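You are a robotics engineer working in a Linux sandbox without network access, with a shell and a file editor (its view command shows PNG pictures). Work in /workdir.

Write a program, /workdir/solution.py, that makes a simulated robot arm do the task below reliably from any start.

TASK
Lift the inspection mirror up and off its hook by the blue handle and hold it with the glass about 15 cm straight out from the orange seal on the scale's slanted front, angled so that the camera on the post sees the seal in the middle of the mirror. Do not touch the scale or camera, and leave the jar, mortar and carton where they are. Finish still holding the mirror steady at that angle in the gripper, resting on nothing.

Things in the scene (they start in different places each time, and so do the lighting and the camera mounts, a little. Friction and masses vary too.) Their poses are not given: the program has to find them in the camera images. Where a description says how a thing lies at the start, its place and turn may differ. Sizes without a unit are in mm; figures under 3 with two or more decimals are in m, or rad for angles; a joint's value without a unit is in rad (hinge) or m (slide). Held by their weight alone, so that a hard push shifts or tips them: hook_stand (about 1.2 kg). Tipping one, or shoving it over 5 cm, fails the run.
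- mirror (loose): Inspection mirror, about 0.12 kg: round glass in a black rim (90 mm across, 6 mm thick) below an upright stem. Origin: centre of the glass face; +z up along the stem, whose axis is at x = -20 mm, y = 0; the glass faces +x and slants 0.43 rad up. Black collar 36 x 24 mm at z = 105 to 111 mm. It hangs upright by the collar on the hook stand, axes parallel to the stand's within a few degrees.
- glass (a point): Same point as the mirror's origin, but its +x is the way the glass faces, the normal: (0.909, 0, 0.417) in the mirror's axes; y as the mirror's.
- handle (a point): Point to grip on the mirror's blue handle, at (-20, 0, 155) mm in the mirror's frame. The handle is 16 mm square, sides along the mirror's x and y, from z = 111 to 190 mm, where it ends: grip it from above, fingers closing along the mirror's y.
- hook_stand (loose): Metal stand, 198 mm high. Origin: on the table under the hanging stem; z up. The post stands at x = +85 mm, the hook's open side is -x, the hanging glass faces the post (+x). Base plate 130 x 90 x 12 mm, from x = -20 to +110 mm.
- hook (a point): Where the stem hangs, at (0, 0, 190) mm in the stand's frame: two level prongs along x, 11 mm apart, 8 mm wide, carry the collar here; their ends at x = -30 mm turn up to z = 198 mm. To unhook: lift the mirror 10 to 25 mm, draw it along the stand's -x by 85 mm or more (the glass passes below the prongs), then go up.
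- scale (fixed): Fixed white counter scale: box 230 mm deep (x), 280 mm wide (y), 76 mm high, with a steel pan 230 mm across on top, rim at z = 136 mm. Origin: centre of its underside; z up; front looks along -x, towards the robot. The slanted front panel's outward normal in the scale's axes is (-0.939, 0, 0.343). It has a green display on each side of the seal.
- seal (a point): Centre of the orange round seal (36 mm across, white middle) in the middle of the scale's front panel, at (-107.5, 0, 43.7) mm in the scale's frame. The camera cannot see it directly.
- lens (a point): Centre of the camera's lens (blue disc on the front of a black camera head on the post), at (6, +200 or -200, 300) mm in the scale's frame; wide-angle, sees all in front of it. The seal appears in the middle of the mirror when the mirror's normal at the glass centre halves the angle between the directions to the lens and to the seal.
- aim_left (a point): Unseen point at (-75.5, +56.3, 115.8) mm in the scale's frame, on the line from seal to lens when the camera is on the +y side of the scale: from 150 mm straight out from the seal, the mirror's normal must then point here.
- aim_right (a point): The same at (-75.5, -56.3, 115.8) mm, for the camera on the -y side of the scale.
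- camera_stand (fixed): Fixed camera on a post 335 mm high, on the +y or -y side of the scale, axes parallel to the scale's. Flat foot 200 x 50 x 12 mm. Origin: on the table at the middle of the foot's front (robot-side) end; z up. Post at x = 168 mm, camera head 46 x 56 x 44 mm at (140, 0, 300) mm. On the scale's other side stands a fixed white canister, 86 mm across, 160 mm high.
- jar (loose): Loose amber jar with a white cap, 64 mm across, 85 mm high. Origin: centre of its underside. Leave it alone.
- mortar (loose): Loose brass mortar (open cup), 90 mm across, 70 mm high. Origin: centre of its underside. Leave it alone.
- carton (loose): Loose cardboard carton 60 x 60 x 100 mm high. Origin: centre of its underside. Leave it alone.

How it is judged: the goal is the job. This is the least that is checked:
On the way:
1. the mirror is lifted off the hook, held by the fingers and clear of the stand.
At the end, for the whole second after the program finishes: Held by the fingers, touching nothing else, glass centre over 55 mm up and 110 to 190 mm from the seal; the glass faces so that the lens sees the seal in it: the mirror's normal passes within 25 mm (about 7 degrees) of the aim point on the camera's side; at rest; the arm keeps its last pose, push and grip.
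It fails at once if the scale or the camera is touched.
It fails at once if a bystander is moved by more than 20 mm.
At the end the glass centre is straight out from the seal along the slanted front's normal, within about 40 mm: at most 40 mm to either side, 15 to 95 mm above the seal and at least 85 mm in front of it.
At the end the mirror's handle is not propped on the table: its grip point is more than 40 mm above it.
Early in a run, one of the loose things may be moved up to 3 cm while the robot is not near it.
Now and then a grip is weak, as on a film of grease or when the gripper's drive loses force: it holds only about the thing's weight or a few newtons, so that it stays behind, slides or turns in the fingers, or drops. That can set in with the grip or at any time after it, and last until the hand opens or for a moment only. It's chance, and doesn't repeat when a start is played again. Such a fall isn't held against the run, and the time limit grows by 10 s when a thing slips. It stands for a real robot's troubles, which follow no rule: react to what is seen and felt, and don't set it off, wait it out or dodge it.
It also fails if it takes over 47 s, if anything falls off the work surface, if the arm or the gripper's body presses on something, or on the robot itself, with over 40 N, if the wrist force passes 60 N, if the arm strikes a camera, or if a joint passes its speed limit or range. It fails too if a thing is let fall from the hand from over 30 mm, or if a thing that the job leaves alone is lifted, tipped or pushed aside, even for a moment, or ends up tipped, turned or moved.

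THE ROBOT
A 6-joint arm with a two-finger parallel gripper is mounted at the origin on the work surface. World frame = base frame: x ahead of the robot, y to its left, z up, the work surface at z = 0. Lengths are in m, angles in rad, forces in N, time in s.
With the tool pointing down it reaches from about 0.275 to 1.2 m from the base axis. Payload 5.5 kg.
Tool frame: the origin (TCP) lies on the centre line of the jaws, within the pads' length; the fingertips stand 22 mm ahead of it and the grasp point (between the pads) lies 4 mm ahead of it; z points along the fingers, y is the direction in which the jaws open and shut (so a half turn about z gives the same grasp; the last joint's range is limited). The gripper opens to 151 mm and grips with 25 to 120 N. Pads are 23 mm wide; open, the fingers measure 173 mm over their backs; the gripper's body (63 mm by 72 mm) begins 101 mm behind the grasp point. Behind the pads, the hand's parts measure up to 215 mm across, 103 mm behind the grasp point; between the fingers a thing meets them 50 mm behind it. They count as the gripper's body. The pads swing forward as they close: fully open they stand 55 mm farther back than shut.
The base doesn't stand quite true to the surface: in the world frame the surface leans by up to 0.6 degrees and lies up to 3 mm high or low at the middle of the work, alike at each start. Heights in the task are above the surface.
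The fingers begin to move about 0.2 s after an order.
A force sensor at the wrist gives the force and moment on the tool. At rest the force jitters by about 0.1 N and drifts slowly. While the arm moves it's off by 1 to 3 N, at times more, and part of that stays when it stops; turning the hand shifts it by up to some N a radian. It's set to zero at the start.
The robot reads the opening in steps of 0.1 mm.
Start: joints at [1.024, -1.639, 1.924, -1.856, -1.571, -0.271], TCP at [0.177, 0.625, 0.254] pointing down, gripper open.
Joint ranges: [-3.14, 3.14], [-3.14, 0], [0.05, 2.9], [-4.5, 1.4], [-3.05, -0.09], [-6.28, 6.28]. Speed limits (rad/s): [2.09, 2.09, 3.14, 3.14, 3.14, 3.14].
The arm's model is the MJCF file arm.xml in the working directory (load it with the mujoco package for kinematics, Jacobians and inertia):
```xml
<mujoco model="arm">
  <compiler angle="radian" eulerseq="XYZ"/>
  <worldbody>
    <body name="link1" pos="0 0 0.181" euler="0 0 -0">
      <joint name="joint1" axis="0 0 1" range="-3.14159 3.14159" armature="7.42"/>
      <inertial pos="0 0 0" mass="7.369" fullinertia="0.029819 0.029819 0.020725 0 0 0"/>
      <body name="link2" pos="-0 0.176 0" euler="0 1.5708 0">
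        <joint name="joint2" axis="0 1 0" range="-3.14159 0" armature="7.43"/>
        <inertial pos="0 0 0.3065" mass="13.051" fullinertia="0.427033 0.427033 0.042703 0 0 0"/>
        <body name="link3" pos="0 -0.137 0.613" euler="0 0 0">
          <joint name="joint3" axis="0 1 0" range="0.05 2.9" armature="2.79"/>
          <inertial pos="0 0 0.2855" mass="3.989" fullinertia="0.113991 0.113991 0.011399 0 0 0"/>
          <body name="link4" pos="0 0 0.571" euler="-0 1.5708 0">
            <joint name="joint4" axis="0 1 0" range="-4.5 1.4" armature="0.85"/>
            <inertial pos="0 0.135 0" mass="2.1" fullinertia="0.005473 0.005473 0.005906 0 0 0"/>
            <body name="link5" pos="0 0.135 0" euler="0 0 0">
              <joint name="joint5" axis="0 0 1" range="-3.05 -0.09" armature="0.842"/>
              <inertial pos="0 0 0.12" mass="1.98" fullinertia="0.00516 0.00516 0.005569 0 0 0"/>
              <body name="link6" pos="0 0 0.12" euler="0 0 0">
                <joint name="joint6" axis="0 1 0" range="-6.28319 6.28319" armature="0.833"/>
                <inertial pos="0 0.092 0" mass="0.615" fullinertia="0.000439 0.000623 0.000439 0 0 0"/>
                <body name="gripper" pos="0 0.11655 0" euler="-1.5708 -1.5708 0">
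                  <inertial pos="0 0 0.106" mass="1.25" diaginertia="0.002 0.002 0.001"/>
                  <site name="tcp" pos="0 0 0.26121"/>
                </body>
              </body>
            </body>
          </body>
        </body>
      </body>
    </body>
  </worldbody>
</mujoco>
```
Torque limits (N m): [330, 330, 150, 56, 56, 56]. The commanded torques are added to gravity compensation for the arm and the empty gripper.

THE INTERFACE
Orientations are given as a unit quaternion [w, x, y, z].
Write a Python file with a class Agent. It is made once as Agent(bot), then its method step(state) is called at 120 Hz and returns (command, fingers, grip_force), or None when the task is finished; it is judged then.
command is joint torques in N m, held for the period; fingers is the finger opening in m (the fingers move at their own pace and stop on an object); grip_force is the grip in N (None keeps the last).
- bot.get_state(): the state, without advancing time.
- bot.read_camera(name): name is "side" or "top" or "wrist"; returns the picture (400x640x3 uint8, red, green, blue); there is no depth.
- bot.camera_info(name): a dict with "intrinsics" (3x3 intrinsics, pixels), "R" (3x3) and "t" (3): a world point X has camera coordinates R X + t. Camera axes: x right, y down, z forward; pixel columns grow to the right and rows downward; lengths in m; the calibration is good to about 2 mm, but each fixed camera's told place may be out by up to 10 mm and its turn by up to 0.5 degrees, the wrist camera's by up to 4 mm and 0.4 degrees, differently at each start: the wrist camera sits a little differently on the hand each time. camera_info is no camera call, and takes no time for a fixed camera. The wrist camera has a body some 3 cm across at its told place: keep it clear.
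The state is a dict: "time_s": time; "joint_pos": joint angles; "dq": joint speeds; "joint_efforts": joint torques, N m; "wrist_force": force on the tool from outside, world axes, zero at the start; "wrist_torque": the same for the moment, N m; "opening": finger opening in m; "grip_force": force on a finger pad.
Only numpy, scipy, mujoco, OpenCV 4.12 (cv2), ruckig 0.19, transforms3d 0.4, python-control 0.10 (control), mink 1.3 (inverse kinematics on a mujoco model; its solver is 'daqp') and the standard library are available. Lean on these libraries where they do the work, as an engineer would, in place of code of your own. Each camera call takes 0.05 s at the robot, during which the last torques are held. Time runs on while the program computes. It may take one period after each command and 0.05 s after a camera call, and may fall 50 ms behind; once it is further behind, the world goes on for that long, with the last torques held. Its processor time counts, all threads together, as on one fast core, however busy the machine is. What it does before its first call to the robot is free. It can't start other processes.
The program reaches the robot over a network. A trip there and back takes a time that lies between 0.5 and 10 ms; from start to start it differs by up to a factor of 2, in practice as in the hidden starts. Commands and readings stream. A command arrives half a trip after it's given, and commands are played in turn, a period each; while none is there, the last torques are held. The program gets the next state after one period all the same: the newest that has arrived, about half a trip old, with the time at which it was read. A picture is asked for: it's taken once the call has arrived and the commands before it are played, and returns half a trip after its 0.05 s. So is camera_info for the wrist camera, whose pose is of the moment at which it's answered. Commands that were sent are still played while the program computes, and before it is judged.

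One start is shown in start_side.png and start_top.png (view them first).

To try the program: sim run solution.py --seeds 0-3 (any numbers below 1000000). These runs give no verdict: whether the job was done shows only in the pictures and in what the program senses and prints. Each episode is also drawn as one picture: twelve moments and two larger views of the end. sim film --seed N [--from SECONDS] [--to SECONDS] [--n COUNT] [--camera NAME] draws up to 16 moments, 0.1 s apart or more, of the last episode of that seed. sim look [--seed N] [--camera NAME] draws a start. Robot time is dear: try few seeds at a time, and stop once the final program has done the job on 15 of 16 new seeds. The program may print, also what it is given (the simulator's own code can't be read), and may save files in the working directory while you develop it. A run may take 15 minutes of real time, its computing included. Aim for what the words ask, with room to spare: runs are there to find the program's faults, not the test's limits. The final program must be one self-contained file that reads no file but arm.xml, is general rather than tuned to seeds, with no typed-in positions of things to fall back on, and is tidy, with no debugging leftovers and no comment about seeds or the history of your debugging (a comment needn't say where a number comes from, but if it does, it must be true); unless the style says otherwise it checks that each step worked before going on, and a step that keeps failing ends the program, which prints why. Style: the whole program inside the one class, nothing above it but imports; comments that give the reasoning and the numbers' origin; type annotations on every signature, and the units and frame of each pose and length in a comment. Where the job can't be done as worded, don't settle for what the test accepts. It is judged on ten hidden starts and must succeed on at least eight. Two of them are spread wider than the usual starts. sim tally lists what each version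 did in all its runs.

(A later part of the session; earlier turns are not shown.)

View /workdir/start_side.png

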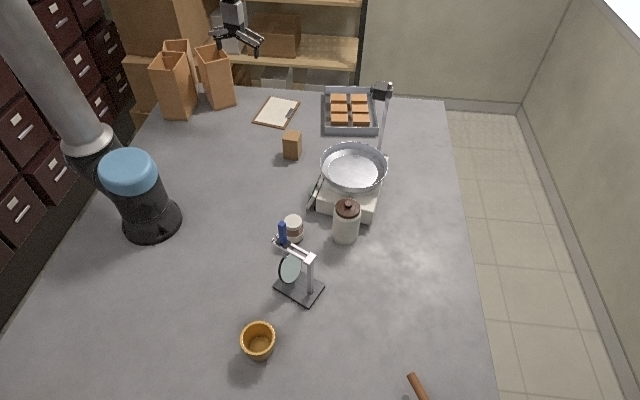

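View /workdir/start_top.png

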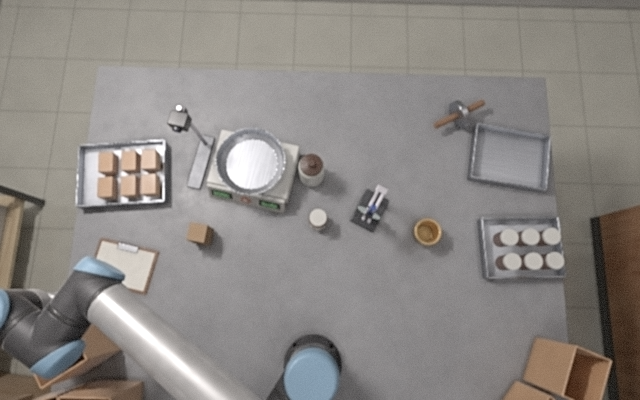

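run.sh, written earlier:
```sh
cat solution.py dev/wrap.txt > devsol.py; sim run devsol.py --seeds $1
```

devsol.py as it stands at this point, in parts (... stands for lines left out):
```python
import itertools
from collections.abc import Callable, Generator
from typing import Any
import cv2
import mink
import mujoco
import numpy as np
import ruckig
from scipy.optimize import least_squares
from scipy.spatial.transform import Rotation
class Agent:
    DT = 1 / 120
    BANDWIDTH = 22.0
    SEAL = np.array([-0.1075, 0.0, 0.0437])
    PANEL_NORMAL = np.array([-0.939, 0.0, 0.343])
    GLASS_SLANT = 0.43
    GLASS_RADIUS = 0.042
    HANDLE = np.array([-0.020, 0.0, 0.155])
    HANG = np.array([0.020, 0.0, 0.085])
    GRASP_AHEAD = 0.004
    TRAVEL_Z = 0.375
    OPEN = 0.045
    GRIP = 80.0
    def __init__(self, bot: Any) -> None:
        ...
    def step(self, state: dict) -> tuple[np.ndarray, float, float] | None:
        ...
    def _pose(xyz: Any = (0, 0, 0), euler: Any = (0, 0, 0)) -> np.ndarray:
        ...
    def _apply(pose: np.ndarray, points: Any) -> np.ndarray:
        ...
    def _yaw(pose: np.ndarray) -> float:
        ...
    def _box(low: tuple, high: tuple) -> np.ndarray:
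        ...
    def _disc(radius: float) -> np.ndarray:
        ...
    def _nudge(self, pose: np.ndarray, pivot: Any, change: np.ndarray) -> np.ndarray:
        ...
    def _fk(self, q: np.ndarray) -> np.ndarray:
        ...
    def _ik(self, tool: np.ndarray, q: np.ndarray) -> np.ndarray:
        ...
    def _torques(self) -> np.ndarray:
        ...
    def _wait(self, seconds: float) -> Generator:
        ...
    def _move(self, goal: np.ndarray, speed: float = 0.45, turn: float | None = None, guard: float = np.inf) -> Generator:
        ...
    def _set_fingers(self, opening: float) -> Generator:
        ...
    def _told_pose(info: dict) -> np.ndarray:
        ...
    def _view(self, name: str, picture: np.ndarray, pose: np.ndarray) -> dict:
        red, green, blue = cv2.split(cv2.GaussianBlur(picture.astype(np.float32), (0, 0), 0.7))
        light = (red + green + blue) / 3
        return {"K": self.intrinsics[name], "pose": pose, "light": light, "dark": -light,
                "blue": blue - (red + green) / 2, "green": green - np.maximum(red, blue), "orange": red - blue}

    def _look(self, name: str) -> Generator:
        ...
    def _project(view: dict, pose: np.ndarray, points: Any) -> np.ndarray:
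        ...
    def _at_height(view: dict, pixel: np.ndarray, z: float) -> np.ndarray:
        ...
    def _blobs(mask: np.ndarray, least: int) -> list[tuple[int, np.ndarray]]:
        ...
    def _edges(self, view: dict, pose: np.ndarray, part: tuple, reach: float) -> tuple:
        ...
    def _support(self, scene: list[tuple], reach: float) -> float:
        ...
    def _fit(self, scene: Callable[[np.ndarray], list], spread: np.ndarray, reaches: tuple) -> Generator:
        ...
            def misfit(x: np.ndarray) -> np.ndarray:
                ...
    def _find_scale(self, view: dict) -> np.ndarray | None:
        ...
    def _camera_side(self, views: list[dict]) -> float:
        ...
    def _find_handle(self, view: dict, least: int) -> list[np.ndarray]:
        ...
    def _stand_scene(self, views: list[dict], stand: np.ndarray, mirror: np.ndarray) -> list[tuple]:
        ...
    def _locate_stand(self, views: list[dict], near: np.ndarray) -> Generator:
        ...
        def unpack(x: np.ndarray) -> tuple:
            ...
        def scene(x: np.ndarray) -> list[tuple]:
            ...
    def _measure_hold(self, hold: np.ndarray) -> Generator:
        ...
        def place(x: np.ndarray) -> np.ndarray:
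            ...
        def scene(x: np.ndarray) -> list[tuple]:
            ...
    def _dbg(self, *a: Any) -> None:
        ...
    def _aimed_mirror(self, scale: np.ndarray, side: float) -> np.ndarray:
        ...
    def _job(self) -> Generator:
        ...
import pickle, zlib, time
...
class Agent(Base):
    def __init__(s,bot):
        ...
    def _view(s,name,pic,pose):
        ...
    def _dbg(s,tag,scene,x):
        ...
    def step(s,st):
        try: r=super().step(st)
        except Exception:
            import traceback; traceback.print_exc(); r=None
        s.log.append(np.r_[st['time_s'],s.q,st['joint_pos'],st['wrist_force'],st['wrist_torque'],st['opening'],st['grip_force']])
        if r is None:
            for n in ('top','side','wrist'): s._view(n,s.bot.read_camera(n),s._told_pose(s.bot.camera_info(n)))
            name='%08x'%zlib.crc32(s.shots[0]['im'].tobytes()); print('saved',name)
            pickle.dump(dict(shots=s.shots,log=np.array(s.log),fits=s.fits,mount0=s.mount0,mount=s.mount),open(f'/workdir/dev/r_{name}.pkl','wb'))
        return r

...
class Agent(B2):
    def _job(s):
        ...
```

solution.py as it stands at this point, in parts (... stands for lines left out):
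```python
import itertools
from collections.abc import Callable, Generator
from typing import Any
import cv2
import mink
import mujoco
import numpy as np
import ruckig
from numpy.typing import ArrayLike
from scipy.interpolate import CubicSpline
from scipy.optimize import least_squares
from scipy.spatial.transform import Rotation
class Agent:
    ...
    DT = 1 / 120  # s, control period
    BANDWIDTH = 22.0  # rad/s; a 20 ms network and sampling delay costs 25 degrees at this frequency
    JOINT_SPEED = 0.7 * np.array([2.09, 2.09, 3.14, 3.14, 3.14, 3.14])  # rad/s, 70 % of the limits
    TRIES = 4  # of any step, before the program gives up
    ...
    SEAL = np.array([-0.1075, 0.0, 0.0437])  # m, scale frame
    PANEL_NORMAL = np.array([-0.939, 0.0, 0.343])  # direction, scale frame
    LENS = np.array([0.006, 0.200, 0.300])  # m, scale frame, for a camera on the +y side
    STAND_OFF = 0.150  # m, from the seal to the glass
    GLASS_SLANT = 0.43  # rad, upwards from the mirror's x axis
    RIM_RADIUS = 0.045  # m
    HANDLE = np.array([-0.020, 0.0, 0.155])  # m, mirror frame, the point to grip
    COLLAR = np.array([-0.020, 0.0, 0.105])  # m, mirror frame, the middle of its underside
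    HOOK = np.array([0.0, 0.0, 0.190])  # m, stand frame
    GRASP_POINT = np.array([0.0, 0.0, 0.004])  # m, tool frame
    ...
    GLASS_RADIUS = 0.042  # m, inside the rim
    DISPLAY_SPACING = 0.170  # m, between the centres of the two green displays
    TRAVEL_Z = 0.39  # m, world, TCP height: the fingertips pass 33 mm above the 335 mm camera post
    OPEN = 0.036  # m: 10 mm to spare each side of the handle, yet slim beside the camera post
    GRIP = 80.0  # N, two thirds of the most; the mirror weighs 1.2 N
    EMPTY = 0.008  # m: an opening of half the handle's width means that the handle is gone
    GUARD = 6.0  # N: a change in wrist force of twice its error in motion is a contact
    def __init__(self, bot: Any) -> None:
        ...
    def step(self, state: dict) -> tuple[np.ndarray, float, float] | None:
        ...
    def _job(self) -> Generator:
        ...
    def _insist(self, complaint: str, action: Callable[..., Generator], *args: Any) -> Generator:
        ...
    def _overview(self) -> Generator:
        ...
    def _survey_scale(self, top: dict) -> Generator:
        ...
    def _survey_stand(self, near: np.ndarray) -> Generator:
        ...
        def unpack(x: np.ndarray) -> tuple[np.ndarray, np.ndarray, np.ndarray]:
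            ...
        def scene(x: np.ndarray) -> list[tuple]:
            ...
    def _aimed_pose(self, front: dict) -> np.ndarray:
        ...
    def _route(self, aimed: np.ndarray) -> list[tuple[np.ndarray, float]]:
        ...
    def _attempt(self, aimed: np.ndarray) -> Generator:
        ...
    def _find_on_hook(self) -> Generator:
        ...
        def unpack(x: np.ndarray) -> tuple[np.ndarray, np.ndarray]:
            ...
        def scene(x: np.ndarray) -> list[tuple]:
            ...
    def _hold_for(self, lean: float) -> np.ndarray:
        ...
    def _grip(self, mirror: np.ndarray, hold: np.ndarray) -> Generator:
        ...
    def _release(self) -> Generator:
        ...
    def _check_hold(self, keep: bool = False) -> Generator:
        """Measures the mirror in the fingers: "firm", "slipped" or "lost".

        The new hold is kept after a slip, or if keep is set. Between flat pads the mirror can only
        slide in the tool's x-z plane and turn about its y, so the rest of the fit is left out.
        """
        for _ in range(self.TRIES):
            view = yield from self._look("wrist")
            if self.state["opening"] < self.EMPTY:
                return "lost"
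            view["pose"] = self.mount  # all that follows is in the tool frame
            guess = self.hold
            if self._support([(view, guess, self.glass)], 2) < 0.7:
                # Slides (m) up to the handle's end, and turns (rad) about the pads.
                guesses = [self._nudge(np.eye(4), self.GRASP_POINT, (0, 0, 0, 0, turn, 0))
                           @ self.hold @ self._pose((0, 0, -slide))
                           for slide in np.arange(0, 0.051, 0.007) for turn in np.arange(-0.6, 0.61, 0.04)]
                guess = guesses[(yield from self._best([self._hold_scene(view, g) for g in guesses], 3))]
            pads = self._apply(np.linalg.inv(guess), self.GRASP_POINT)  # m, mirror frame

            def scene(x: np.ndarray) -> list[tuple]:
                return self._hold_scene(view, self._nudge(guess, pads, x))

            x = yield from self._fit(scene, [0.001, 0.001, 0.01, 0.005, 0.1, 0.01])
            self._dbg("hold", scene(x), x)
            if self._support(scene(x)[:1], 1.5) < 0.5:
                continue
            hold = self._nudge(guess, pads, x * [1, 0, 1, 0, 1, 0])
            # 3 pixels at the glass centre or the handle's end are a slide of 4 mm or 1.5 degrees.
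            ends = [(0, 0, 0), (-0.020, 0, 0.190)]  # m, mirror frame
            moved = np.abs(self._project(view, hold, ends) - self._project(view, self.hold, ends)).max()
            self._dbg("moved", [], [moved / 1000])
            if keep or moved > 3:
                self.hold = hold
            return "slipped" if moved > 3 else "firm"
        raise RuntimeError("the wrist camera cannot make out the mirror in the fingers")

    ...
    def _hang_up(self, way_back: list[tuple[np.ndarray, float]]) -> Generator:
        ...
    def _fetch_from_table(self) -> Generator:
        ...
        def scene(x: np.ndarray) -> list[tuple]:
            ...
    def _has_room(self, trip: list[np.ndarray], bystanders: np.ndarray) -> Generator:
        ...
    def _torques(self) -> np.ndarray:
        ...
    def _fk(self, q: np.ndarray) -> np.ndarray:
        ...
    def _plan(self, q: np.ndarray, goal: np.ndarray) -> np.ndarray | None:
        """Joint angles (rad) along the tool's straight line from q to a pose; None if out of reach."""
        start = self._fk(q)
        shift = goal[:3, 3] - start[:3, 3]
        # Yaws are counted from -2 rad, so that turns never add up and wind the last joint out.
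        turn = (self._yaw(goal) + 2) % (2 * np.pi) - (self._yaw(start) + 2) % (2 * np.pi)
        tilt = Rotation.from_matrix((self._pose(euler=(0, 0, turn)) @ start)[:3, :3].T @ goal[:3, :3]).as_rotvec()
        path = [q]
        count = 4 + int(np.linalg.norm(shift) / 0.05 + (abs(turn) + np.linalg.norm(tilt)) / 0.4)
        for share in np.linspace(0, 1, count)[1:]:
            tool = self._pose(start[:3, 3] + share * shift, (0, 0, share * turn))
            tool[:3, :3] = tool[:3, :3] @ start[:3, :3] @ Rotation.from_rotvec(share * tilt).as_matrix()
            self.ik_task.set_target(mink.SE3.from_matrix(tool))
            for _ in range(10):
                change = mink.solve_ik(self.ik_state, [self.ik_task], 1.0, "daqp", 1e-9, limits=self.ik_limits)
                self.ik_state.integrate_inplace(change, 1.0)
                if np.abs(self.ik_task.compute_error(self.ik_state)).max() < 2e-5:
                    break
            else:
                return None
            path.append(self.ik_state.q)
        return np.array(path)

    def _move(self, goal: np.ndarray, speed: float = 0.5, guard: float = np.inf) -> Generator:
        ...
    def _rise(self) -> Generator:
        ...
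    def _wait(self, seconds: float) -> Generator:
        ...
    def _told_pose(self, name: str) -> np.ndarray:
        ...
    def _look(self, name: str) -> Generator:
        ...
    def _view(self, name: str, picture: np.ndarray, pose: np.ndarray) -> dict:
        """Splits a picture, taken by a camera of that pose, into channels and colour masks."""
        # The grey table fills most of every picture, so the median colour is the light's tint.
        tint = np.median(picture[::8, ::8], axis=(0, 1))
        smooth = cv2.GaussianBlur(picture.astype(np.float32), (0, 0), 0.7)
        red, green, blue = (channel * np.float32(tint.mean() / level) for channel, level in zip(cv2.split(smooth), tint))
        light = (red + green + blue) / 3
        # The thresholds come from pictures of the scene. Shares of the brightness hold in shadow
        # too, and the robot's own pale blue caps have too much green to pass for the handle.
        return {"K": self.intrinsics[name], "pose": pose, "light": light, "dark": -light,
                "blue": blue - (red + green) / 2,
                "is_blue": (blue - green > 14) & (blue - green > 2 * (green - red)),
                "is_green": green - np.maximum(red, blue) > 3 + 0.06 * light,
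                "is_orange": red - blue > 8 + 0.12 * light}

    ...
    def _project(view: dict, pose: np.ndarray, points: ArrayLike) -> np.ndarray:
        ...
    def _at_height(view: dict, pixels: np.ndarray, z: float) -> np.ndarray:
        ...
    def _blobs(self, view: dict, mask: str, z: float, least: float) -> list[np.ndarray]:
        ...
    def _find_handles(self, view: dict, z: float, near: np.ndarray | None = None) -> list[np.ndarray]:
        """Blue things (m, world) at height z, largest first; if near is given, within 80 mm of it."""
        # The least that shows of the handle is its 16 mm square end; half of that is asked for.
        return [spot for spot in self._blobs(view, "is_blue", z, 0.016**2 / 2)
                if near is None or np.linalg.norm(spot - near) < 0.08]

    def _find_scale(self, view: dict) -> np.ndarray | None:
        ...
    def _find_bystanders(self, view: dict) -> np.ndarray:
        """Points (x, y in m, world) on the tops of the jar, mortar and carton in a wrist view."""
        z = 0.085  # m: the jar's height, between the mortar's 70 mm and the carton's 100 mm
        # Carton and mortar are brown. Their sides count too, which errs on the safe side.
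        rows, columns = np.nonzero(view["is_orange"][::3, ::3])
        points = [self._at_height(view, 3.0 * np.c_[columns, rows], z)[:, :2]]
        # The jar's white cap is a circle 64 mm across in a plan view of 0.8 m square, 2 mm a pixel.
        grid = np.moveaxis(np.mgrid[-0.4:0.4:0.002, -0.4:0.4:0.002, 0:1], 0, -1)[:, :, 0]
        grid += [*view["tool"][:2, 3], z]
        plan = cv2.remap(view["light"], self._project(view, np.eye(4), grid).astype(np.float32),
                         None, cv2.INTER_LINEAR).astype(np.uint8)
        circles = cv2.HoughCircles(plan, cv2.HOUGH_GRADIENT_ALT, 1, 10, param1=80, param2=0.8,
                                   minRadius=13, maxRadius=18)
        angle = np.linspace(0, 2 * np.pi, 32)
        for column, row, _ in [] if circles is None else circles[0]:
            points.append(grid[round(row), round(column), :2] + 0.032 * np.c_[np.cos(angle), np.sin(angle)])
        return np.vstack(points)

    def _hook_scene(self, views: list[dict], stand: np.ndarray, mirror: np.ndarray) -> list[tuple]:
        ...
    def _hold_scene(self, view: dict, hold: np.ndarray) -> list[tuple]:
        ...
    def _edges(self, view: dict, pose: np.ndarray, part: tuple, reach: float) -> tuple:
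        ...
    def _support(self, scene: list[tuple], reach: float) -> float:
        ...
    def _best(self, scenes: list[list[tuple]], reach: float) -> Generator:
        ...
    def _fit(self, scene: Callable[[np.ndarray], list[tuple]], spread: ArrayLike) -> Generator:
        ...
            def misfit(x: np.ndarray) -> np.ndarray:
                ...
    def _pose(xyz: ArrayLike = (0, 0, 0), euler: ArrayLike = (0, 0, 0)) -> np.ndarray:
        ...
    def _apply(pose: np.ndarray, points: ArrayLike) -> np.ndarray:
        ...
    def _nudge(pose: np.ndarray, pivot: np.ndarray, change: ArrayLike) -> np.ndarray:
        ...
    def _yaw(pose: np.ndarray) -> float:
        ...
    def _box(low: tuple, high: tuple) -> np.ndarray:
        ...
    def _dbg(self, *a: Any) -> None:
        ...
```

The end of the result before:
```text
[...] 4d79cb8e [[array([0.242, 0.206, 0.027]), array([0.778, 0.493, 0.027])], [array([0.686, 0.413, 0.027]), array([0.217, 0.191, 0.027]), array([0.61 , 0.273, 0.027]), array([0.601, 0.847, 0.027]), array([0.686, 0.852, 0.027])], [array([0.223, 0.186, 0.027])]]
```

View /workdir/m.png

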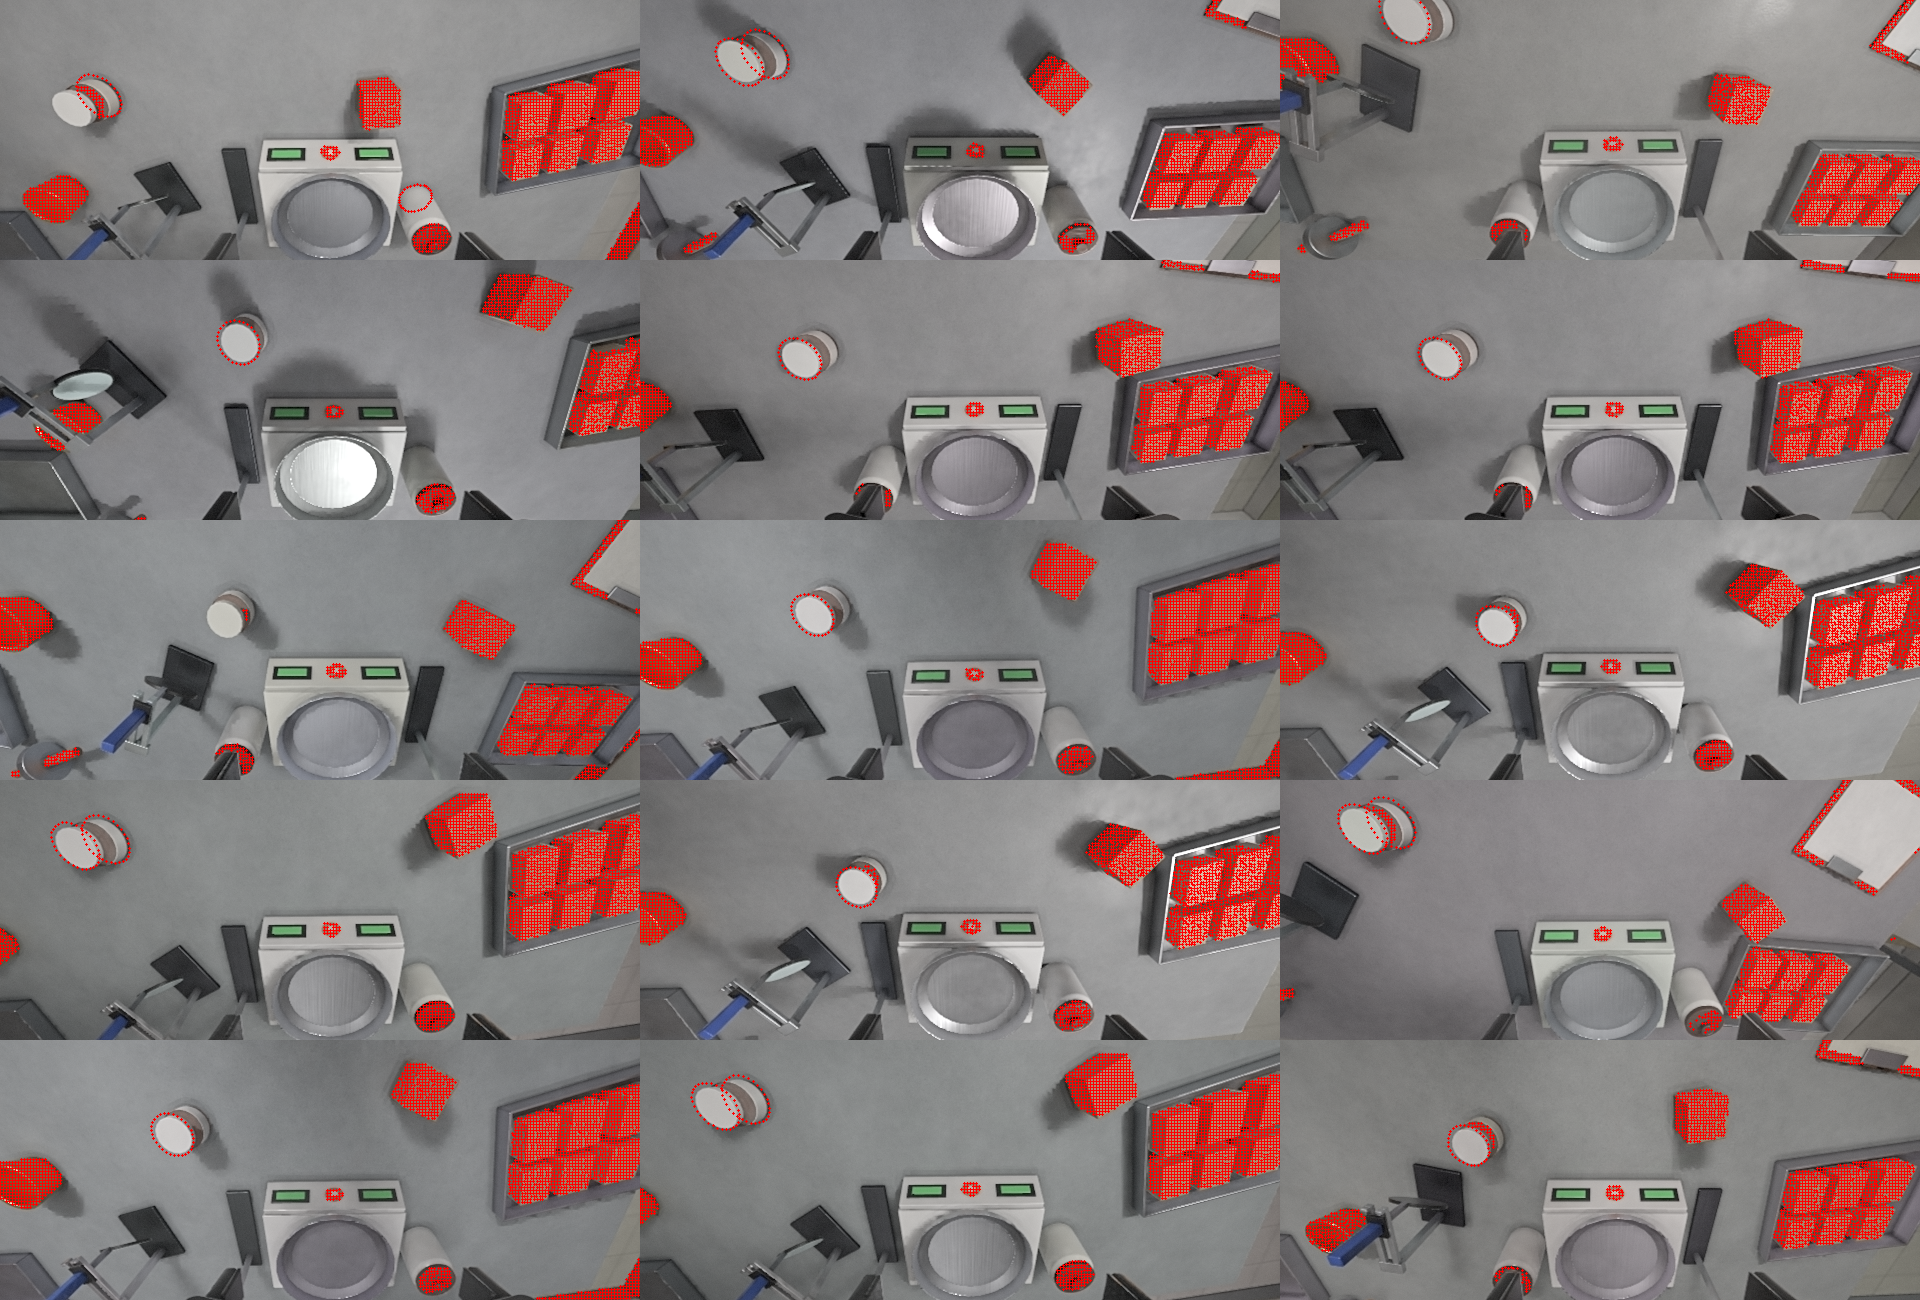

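```bash
cd /workdir; python - <<'E'
s=open('solution.py').read()
a=s.index("        # The grey table fills"); b=s.index("        light = (red")
s=s[:a]+"        red, green, blue = cv2.split(cv2.GaussianBlur(picture.astype(np.float32), (0, 0), 0.7))\n"+s[b:]
s=s.replace("(blue - green > 14) &","(blue - green > 7 + 0.12 * light) &").replace("param2=0.8","param2=0.7")
open('solution.py','w').write(s)
E
python dev/off.py | cut -c1-220 | sed 's/array//g'
```

```text
dev/r_0ee4711e.pkl [0.694 0.198 0.   ] -0.159 [ 0.696  0.192 -0.   ] -0.146 [-1.526  0.218  0.   ] 1 0.012
dev/r_1c40e044.pkl [0.695 0.182 0.   ] 0.036 [ 0.695  0.188 -0.   ] 0.039 [-1.505 -0.391  0.   ] 1 0.014
dev/r_2d30867b.pkl [0.681 0.143 0.   ] 0.119 [ 0.668  0.141 -0.   ] 0.125 [-1.587 -0.431  0.   ] 1 0.012
dev/r_2dc5c4dc.pkl [0.707 0.073 0.   ] -0.114 [ 0.709  0.073 -0.   ] -0.115 [-2.613 -0.248  0.   ] 1 0.012
dev/r_4c247202.pkl [0.657 0.212 0.   ] -0.1 [ 0.653  0.215 -0.   ] -0.095 [-1.27  -0.105  0.   ] 1 0.012
dev/r_4d79cb8e.pkl [0.657 0.212 0.   ] -0.1 [ 0.654  0.215 -0.   ] -0.093 [-1.354 -0.296  0.   ] 1 0.013
dev/r_623fcfe7.pkl [0.66  0.161 0.   ] 0.124 [ 0.66   0.167 -0.   ] 0.126 [-2.029 -0.718  0.   ] 1 0.013
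dev/r_690f8ac7.pkl [0.713 0.192 0.   ] -0.191 [ 0.72   0.193 -0.   ] -0.179 [-2.033  0.478  0.   ] 1 0.012
dev/r_6dfc1545.pkl [0.71  0.161 0.   ] -0.178 [ 0.701  0.158 -0.   ] -0.18 [-1.776  0.182  0.   ] 1 0.013
dev/r_78df9e72.pkl [0.718 0.194 0.   ] -0.219 [ 0.713  0.191 -0.   ] -0.207 [-2.092  0.399  0.   ] 1 0.012
dev/r_7a84624c.pkl [0.71  0.161 0.   ] -0.178 [ 0.701  0.158 -0.   ] -0.181 [-1.624  0.276  0.   ] 1 0.014
dev/r_922038da.pkl [0.657 0.274 0.   ] 0.197 [ 0.668  0.255 -0.   ] 0.206 [-1.736 -0.238  0.   ] 1 0.014
dev/r_9f36095a.pkl [0.713 0.191 0.   ] -0.192 [ 0.72   0.193 -0.   ] -0.179 [-2.072  0.216  0.   ] 1 0.018
dev/r_ab0b1998.pkl [0.718 0.195 0.   ] -0.218 [ 0.713  0.191 -0.   ] -0.207 [-2.111  0.453  0.   ] 1 0.016
dev/r_c609188d.pkl [0.662 0.2   0.   ] -0.051 [ 0.666  0.203 -0.   ] -0.05 [-1.248 -0.041  0.   ] 1 0.016
dev/r_cd440b56.pkl [0.695 0.182 0.   ] 0.036 [ 0.695  0.187 -0.   ] 0.044 [-1.212  0.332  0.   ] 1 0.017
dev/r_e15cde55.pkl [0.657 0.274 0.   ] 0.198 [ 0.668  0.255 -0.   ] 0.206 [-1.62  -0.294  0.   ] 1 0.014
1 True [111 105] [70  2] [([ 0.613, -0.125])]
2 True [125 122] [103   4] [([ 0.565, -0.267])]
3 True [104  99] [76] [([ 0.584, -0.17 ])]
4 True [113  96] [59] [([ 0.644, -0.192])]
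5 True [106 104] [79] [([ 0.562, -0.216])]
6 True [121 105] [97] [([ 0.544, -0.296])]
7 True [97 95] [43] [([ 0.5  , -0.121])]
8 True [101  87] [78] [([ 0.416, -0.326])]
11 True [115 115] [40] [([ 0.586, -0.118])]
12 True [108 102] [73] [([ 0.473, -0.258])]
13 True [84 79] [75] [([ 0.597, -0.151])]
14 True [109 107] [69] [([ 0.437, -0.195])]
15 True [107  93] [41] [([ 0.451, -0.237])]
16 True [104  92] [67] [([ 0.493, -0.335])]
17 True [100  88] [37] [([ 0.478, -0.192])]
18 True [74 68] [24] [([ 0.55 , -0.218])]
19 True [110 102] [56] [([ 0.623, -0.135])]
20 True [114 114] [58] [([ 0.509, -0.209])]
21 True [111 111] [86] [([ 0.494, -0.155])]
22 True [83 72] [46] [([ 0.623, -0.144])]
23 True [110 100] [53] [([ 0.44 , -0.221])]
24 True [75 57] [38 23] [([ 0.461, -0.178])]
25 True [105 104] [82] [([ 0.403, -0.286])]
26 True [103 101] [31  3] [([ 0.601, -0.304])]
27 True [98 83] [45] [([ 0.423, -0.158])]
28 True [90 85] [28] [([ 0.459, -0.264])]
29 True [100  90] [59] [([ 0.457, -0.257])]
30 True [94 88] [67] [([ 0.564, -0.341])]
31 True [100  90] [24] [([ 0.594, -0.183])]
32 True [98 86] [86] [([ 0.497, -0.374])]
33 True [113 105] [37] [([ 0.44 , -0.133])]
34 True [114 110] [91] [([ 0.564, -0.229])]
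35 True [96 95] [85] [([ 0.563, -0.318])]
36 True [112 105] [83  5] [([ 0.623, -0.269])]
37 True [57 54] [29] [([ 0.447, -0.236])]
38 True [111 110] [101] [([ 0.512, -0.392])]
39 True [85 75] [215  68  33] [([ 0.535, -0.339])]
40 True [111 111] [94] [([ 0.58 , -0.231])]
41 True [105 100] [23] [([ 0.557, -0.182])]
42 True [93 82] [18] [([ 0.532, -0.209])]
78df9e72 [[([0.302, 0.291, 0.027])], [([0.288, 0.291, 0.027])], [([0.309, 0.283, 0.027])]]
e15cde55 [[([0.112, 0.275, 0.027])], [([0.133, 0.254, 0.027])], []]
6dfc1545 [[([0.298, 0.379, 0.027])], [([0.298, 0.368, 0.027])], [([0.289, 0.375, 0.027])]]
1c40e044 [[([0.185, 0.29 , 0.027])], [([0.197, 0.287, 0.027])], []]
690f8ac7 [[([0.345, 0.428, 0.027])], [([0.347, 0.436, 0.027])], [([0.354, 0.432, 0.027])]]
4d79cb8e [[], [([0.22 , 0.19 , 0.027])], [([0.225, 0.186, 0.027])]]
```

```bash
cd /workdir; sed -i 's/(blue - green > 7 + 0.12 \* light) &/(blue - green > np.maximum(12, 0.13 * light)) \&/; s/half of that is asked for/a quarter of that is asked for/; s#0.016\*\*2 / 2#0.016**2 / 4#' solution.py; python dev/off.py | cut -c1-220 | sed 's/array//g' | tail -46
cat > dev/wrap.txt <<'E'

import pickle, zlib, time
np.set_printoptions(precision=4,suppress=True,linewidth=170)
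Base=Agent
class Agent(Base):
    def __init__(s,bot):
        s.shots=[];s.log=[];s.fits=[];s.mv=[]
        super().__init__(bot)
        s.mount0=s.mount.copy()
    def _view(s,name,pic,pose):
        s.shots.append(dict(name=name,im=pic,pose=pose,tool=s._fk(s.state['joint_pos']),t=s.state['time_s'],K=s.intrinsics[name]))
        v=super()._view(name,pic,pose); v['id']=len(s.shots)-1; return v
    def _dbg(s,tag,scene,x):
        if tag=='moved':
            s.mv.append(round(x[0]*1000,1))
            if x[0]>.002 or len(s.mv)==1: print(s.last,'moved',s.mv[-1])
            return
        s.last=f"{s.state['time_s']:.2f} {tag} {np.round(np.asarray(x)*1000,1)} sup {[round(s._edges(v,p,q,1.5)[3],2) for v,p,q in scene]} op {s.state['opening']:.4f} {s.state['grip_force']:.0f} {s.state['wrist_force'].round(1)}"
        if tag!='hold': print(s.last)
        if scene: s.fits.append((tag,s.state['time_s'],[(v['id'],s._project(v,p,q[0])) for v,p,q in scene]))
    def step(s,st):
        try: r=super().step(st)
        except Exception:
            import traceback; traceback.print_exc(); r=None
        s.log.append(np.r_[st['time_s'],s.q,st['joint_pos'],st['wrist_force'],st['wrist_torque'],st['opening'],st['grip_force']])
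        if r is None:
            for n in ('top','side','wrist'): s._view(n,s.bot.read_camera(n),s._told_pose(n))
            L=np.array(s.log)
            name='%08x'%zlib.crc32(s.shots[0]['im'].tobytes()); print('saved',name,'moved',s.mv,'maxerr',np.abs(L[:,1:7]-L[:,7:13]).max().round(4),'gap',np.diff(L[:,0]).max().round(2))
            pickle.dump(dict(shots=s.shots,log=L,fits=s.fits,mount0=s.mount0,mount=s.mount,hold=getattr(s,'hold',None),scale=s.scale,side=s.side),open(f'/workdir/dev/r_{name}.pkl','wb'))
        return r
E
sh dev/run.sh 21,31 2>&1| cut -c1-260
```

```text
1 True [111 105] [94 18] [([ 0.612, -0.125]), ([0.694, 0.016])]
2 True [125 122] [132  19] [([ 0.565, -0.267]), ([0.724, 0.081])]
3 True [104  99] [93] [([ 0.585, -0.171])]
4 True [113  96] [79] [([ 0.644, -0.191])]
5 True [106 104] [100  14] [([ 0.563, -0.216]), ([ 0.694, -0.02 ])]
6 True [121 105] [116   8] [([ 0.543, -0.296]), ([0.686, 0.461])]
7 True [97 95] [68] [([ 0.499, -0.121])]
8 True [101  87] [97] [([ 0.416, -0.327])]
11 True [115 115] [68  6] [([ 0.583, -0.117])]
12 True [108 102] [98] [([ 0.472, -0.257])]
13 True [84 79] [102   9] [([ 0.596, -0.151]), ([0.7  , 0.011])]
14 True [109 107] [84] [([ 0.436, -0.194])]
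15 True [107  93] [62] [([ 0.45 , -0.236])]
16 True [104  92] [86] [([ 0.493, -0.334])]
17 True [100  88] [55] [([ 0.478, -0.191])]
18 True [74 68] [41] [([ 0.549, -0.217])]
19 True [110 102] [81] [([ 0.623, -0.135])]
20 True [114 114] [85  2] [([ 0.508, -0.208])]
21 True [111 111] [106  12] [([ 0.493, -0.155]), ([0.821, 0.311])]
22 True [83 72] [74] [([ 0.623, -0.144])]
23 True [110 100] [82] [([ 0.439, -0.219])]
24 True [75 57] [211  56] [([ 0.461, -0.178])]
25 True [105 104] [99] [([ 0.403, -0.286])]
26 True [103 101] [65] [([ 0.597, -0.3  ])]
27 True [98 83] [74] [([ 0.422, -0.157])]
28 True [90 85] [47] [([ 0.459, -0.264])]
29 True [100  90] [87  9] [([ 0.456, -0.257]), ([0.688, 0.326])]
30 True [94 88] [92] [([ 0.564, -0.34 ])]
31 True [100  90] [41] [([ 0.592, -0.182])]
32 True [98 86] [103] [([ 0.497, -0.374])]
33 True [113 105] [58] [([ 0.44 , -0.134])]
34 True [114 110] [111  15] [([ 0.564, -0.229]), ([ 0.696, -0.102])]
35 True [96 95] [104] [([ 0.564, -0.317])]
36 True [112 105] [105  20] [([ 0.621, -0.268]), ([0.719, 0.019])]
37 True [57 54] [52] [([ 0.447, -0.235])]
38 True [111 110] [134  12] [([ 0.511, -0.391]), ([0.711, 0.263])]
39 True [85 75] [736  94] [([ 0.536, -0.339])]
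40 True [111 111] [117] [([ 0.58 , -0.231])]
41 True [105 100] [45] [([ 0.556, -0.181])]
42 True [93 82] [36  4] [([ 0.53 , -0.209])]
78df9e72 [[([0.303, 0.291, 0.027]), ([ 0.775, -0.006,  0.027])], [([0.288, 0.29 , 0.027])], [([0.308, 0.283, 0.027])]]
e15cde55 [[([0.117, 0.275, 0.027])], [([0.132, 0.254, 0.027])], []]
6dfc1545 [[([0.297, 0.379, 0.027])], [([0.298, 0.367, 0.027])], [([0.289, 0.376, 0.027])]]
1c40e044 [[([0.185, 0.29 , 0.027])], [([0.197, 0.286, 0.027])], []]
690f8ac7 [[([0.344, 0.428, 0.027]), ([ 0.778, -0.006,  0.027])], [([0.346, 0.434, 0.027])], [([0.354, 0.433, 0.027])]]
4d79cb8e [[([0.245, 0.209, 0.027]), ([0.78 , 0.492, 0.027])], [([0.22 , 0.19 , 0.027])], [([0.224, 0.186, 0.027])]]
seed 21: ran (5.78 s)
  peaks (forces smoothed over 0.04 s; joint_speed as a share of its limit): {'wrist_N': 2.84, 'joint_speed': 0.69}
  printed:
    3.03 side [860.   33.5] sup [] op 0.1509 0 [-0.5  0.2 -0.1]
    Giving up: the tool cannot reach [ 0.467 -0.188  0.39 ].
    saved b9f65715 moved [] maxerr 0.001 gap 0.07
seed 31: ran (6.07 s)
  peaks (forces smoothed over 0.04 s; joint_speed as a share of its limit): {'wrist_N': 2.93, 'joint_speed': 0.7}
  printed:
    3.29 side [   0. 1000.] sup [] op 0.1509 0 [-2.  -0.1 -0.3]
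    Giving up: the tool cannot reach [ 0.583 -0.256  0.39 ].
    saved 594c7602 moved [] maxerr 0.001 gap 0.06
seed 21 drawn, picture: /workdir/pics/film_24_21.png
seed 31 drawn, picture: /workdir/pics/film_24_31.png
2 run
```

```bash
cd /workdir; python - <<'E'
s=open('solution.py').read()
a=s.index("        # Yaws are counted from"); b=s.index("        tilt = Rotation.from_matrix")
s=s[:a]+"""        # The hand never turns through a heading of -2 rad (towards the robot's right rear), so
        # turns cannot add up and wind the last joint out. Pointing down reverses y, hence the pi.
        first, last = ((self._yaw(pose) + np.pi + 2) % (2 * np.pi) for pose in (start, goal))
        turn = last - first
"""+s[b:]
open('solution.py','w').write(s)
E
sh dev/run.sh 21,31 2>&1| cut -c1-260
```

```text
seed 21: ran (18.48 s)
  peaks (forces smoothed over 0.04 s; joint_speed as a share of its limit): {'wrist_N': 9.65, 'joint_speed': 0.7}
  printed:
    3.03 side [860.   33.5] sup [] op 0.1509 0 [-0.5  0.2 -0.1]
    6.56 stand [-1.3 -1.2 -0.2 -3.9 -1.9  5.9 -0.2  0.3 -0.   0.2 -0.2  4.7 -0.2  1.2  0.4 -1.2 -1.8 -0.5] sup [0.73, 0.91, 1.0, 0.68, 0.56, 0.7, 0.37, 0.97, 0.93] op 0.0360 0 [-0.  -1.   0.2]
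    6.56 aim [-248.4   -0.    95.2   20. ] sup [] op 0.0360 0 [-0.  -1.   0.2]
    7.36 hook [ -0.    0.9   0.   -0.1   0.  -10.2   1.4   0.1  -0.   -3.    0.3  11.6] sup [0.72, 0.72, 0.64, 0.93, 0.93] op 0.0360 0 [ 0.  -1.   0.1]
    9.87 hold [ 0.3  0.4 -0.4  1.6  5.2  1.8] sup [0.84, 0.86] op 0.0132 81 [-1.5  0.1  9.7] moved 0.9
    The mirror is steady in the grip and aimed.
    saved b9f65715 moved [np.float64(0.9), np.float64(0.2), np.float64(0.2), np.float64(0.2), np.float64(0.1), np.float64(0.1), np.float64(0.1)] maxerr 0.0014 gap 0.07
seed 31: ran (18.87 s)
  peaks (forces smoothed over 0.04 s; joint_speed as a share of its limit): {'wrist_N': 10.11, 'joint_speed': 0.7}
  printed:
    3.29 side [   0. 1000.] sup [] op 0.1509 0 [-2.  -0.1 -0.3]
    6.84 stand [ 0.8 -0.5 -1.  -5.  -0.1 50.9 -0.8 -0.2 -0.  -0.2  0.2  6.6 -1.9  1.4  0.1 -1.  -4.6 -0.8] sup [0.9, 0.86, 0.95, 0.72, 1.0, 1.0, 0.93, 0.82, 0.93] op 0.0360 0 [ 0.  -1.4 -0.2]
    6.84 aim [-248.3    0.    95.2   20. ] sup [] op 0.0360 0 [ 0.  -1.4 -0.2]
    7.58 hook [-0.6 -0.1 -0.  -0.   0.   1.1  2.8  0.1 -0.  -2.2  1.4 10.1] sup [0.7, 1.0, 1.0, 0.89, 0.9] op 0.0360 0 [ 0.5 -1.4  0. ]
    10.08 hold [ 0.1  0.2 -0.3  0.9  3.9 -2.4] sup [0.8, 0.79] op 0.0132 81 [-1.1 -0.2  9.8] moved 0.5
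    The mirror is steady in the grip and aimed.
    saved 594c7602 moved [np.float64(0.5), np.float64(0.1), np.float64(0.1), np.float64(0.1), np.float64(0.2), np.float64(0.1), np.float64(0.1)] maxerr 0.0013 gap 0.07
seed 21 drawn, picture: /workdir/pics/film_26_21.png
seed 31 drawn, picture: /workdir/pics/film_26_31.png
2 run
```

```bash
cd /workdir; python - <<'E'
s=open('solution.py').read()
s=s.replace("# 3 pixels at the glass centre or the handle's end are a slide of 4 mm or 1.5 degrees.","# 1.5 pixels at the glass centre or the handle's end: a slide of 2 mm or a turn of 1 degree.")
s=s.replace("""            if keep or moved > 3:""","""            if keep or moved > 1.5:""").replace('"slipped" if moved > 3','"slipped" if moved > 1.5')
open('solution.py','w').write(s)
E
sed -i 's/s.mv.append(round(x\[0\]\*1000,1))/s.mv.append(round(float(x[0])*1000,1))/' dev/wrap.txt
cat > dev/fault.txt <<'E'

B2=Agent
class Agent(B2):
    t0=None; done=False
    def step(s,st):
        r=super().step(st)
        if r is None: return r
        t=st['time_s']
        if s.t0 is None and st['grip_force']>60: s.t0=t
        if s.t0 is None or s.done: return r
        if r[1]>0.03 and t>s.t0+1: s.done=True; return r
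        for a,b,o in FAULT:
            if a<=t-s.t0<b: return r[0],o,25.
        return r
E
cat > dev/fault.sh <<'E'
(cat solution.py dev/wrap.txt dev/fault.txt; echo "FAULT=$2") > devsol.py; sim run devsol.py --seeds $1 | cut -c1-230 | grep -v " side \| aim \| stand \|peaks_"
E
sh dev/fault.sh 11 "[(0.1,99,0.017)]"; sh dev/fault.sh 12 "[(3.5,3.56,0.0165),(7.0,7.06,0.0165)]";  sh dev/fault.sh 13 "[(5.5,6.2,0.018)]"
```

```text
seed 11: ran (24.95 s)
  peaks (forces smoothed over 0.04 s; joint_speed as a share of its limit): {'wrist_N': 10.47, 'joint_speed': 0.7}
  printed:
    7.49 hook [ 3.5 -0.1  0.  -0.1 -0.   1.4 -0.8  0.  -0.  -1.9 -2.3  8.3] sup [0.71, 0.92, 0.96, 0.75, 0.93] op 0.0360 0 [-0.9  0.8  0.2]
    10.01 hold [ 0.1  0.2 -0.5  0.7  4.2 -1.7] sup [0.8, 0.64] op 0.0169 0 [-1.1  1.1 -0. ] moved 0.6
    11.02 hold [ -0.4   0.2 -10.3   0.9  18.1  -2.6] sup [0.83, 0.5] op 0.0169 0 [-0.9  0.5 -0.3] moved 7.5
    The grip is weak: hanging it up again.
    13.74 hook [-3.5  0.2 -0.  -0.   0.  -3.5  6.3 -0.3 -0.  -1.4 -0.1  5.5] sup [0.77, 1.0, 1.0, 0.71, 0.9] op 0.0360 0 [-0.8  0.4  0.1]
    The mirror is steady in the grip and aimed.
    saved 07c28e32 moved [0.6, 7.5, 0.6, 0.2, 0.1, 0.0, 0.1, 0.3, 0.3] maxerr 0.0015 gap 0.07
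seed 11 drawn, picture: /workdir/pics/film_27_11.png
1 run
seed 12: ran (40.57 s)
  peaks (forces smoothed over 0.04 s; joint_speed as a share of its limit): {'wrist_N': 10.53, 'joint_speed': 0.7}
  printed:
    7.49 hook [-0.1  0.2  0.   0.   0.   0.6  1.8  0.5 -0.  -1.7 -0.9 12.8] sup [0.63, 0.56, 0.76, 0.93, 0.93] op 0.0360 0 [0.  0.9 0.2]
    9.99 hold [ 0.4  0.  -0.5  0.1  5.3 -0.3] sup [0.84, 0.86] op 0.0132 81 [-0.8  2.4 10.4] moved 1.2
    13.99 hold [ 0.4 -0.1 -5.9 -0.2  5.4 -0.1] sup [1.0, 1.0] op 0.0131 80 [ 0.3  0.7 -0.9] moved 4.8
    17.52 hold [ 0.3  0.1 -7.4  0.2  0.   0.3] sup [1.0, 0.62] op 0.0131 80 [ 0.2  0.8 -1. ] moved 5.1
    The grip is weak: hanging it up again.
    27.04 hook [ 0.3 -0.3  0.   0.   0.   9.   1.1  0.4 -0.  -1.8 -1.  10.9] sup [0.55, 0.76, 0.56, 0.96, 0.93] op 0.0360 0 [0.1 0.9 0.3]
    The mirror is steady in the grip and aimed.
    saved 0c4ae914 moved [1.2, 0.1, 0.3, 4.8, 0.1, 0.1, 5.1, 0.1, 0.1, 0.2, 0.2, 1.3, 0.1, 0.3, 0.3, 0.3, 0.2, 0.2, 0.2] maxerr 0.0019 gap 0.07
seed 12 drawn, picture: /workdir/pics/film_28_12.png
1 run
seed 13: stopped at 57.00 s: out of time (57.0 s, 0.05 s of it while the program computed)
  peaks (forces smoothed over 0.04 s; joint_speed as a share of its limit): {'wrist_N': 11.81, 'joint_speed': 0.7}
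  printed:
    7.82 hook [  0.1   0.2  -0.   -0.1   0.  -10.3   1.5  -0.3  -0.   -1.7  -1.5  16.6] sup [0.7, 1.0, 1.0, 0.89, 0.93] op 0.0360 0 [1.4 1.2 0. ]
    10.32 hold [0.2 0.  0.9 0.  5.  0.7] sup [0.84, 0.85] op 0.0159 3 [ 1.2  1.3 -0.1] moved 0.5
    11.29 hold [ 0.2  0.1 -3.4  0.2  1.9  0.9] sup [0.84, 0.54] op 0.0131 82 [ 1.4  1.3 -1.4] moved 2.8
    The grip is weak: hanging it up again.
    13.88 hook [-0.1 -0.   0.  -0.  -0.   3.7  1.4  0.3 -0.  -2.6 -2.5  5.2] sup [0.78, 1.0, 1.0, 0.93, 0.93] op 0.0360 0 [1.2 0.8 0.1]
    The mirror met something: hanging it up again.
    37.75 hook [ 0.2  0.1  0.  -0.  -0.  -1.1  1.5  0.2 -0.  -2.3 -1.5  6.8] sup [0.76, 1.0, 1.0, 0.89, 0.93] op 0.0360 0 [1.1 1.1 0.1]
    The mirror met something: hanging it up again.
seed 13 drawn, picture: /workdir/pics/film_29_13.png
1 run
```

View /workdir/pics/film_29_13.png

```bash
cd /workdir; sim film --seed 13 --from 17 --to 32 --n 16 --camera side; sim film --seed 13 --from 17 --to 32 --n 16 --camera wrist
```

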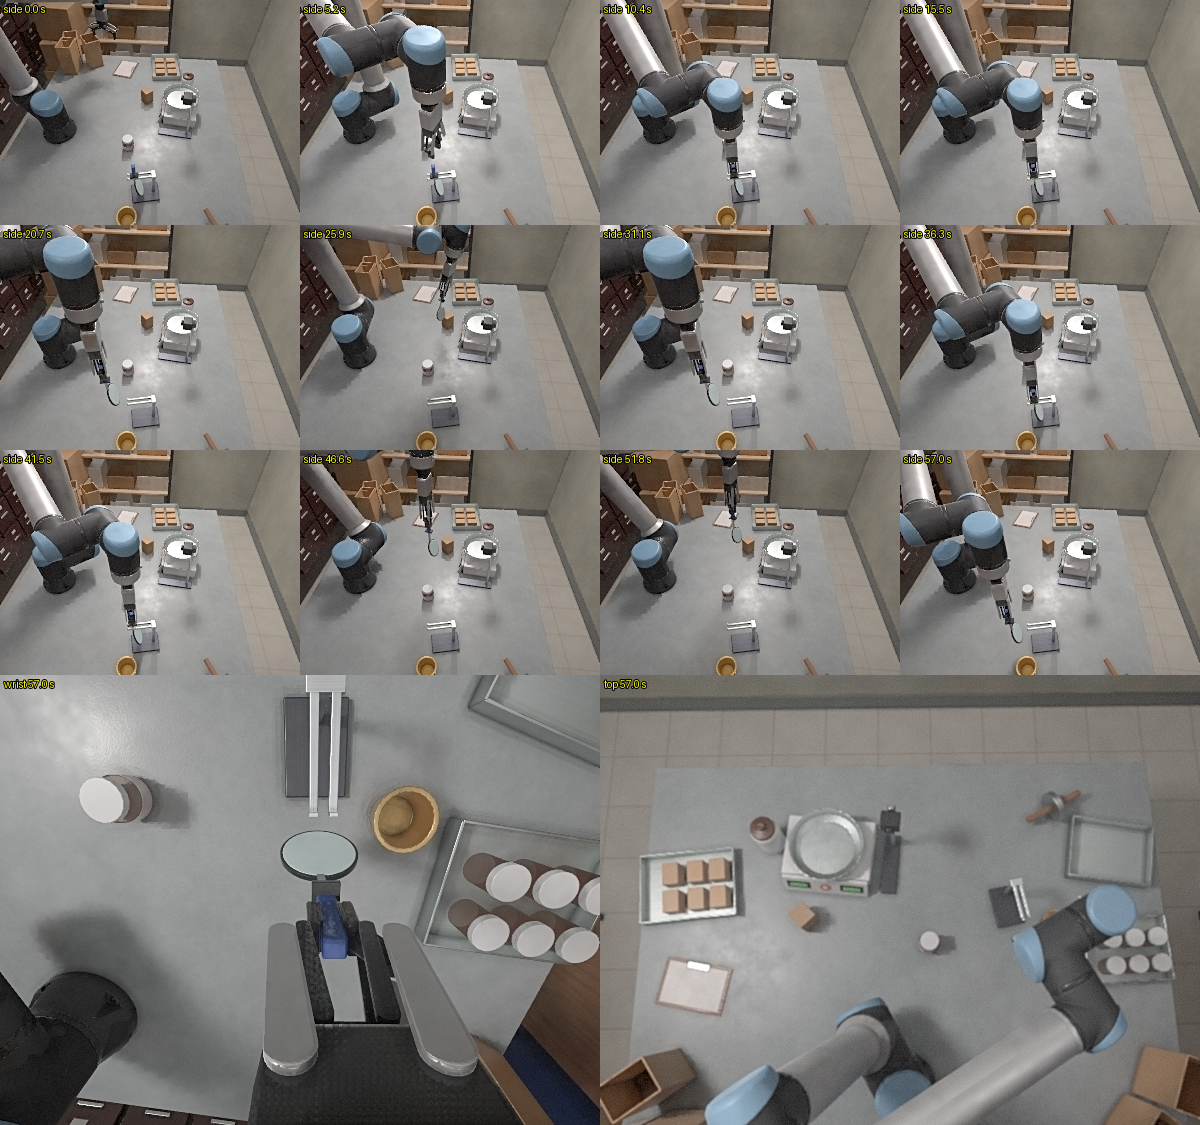

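```text
picture: /workdir/pics/part_0_13.png
picture: /workdir/pics/part_1_13.png
```

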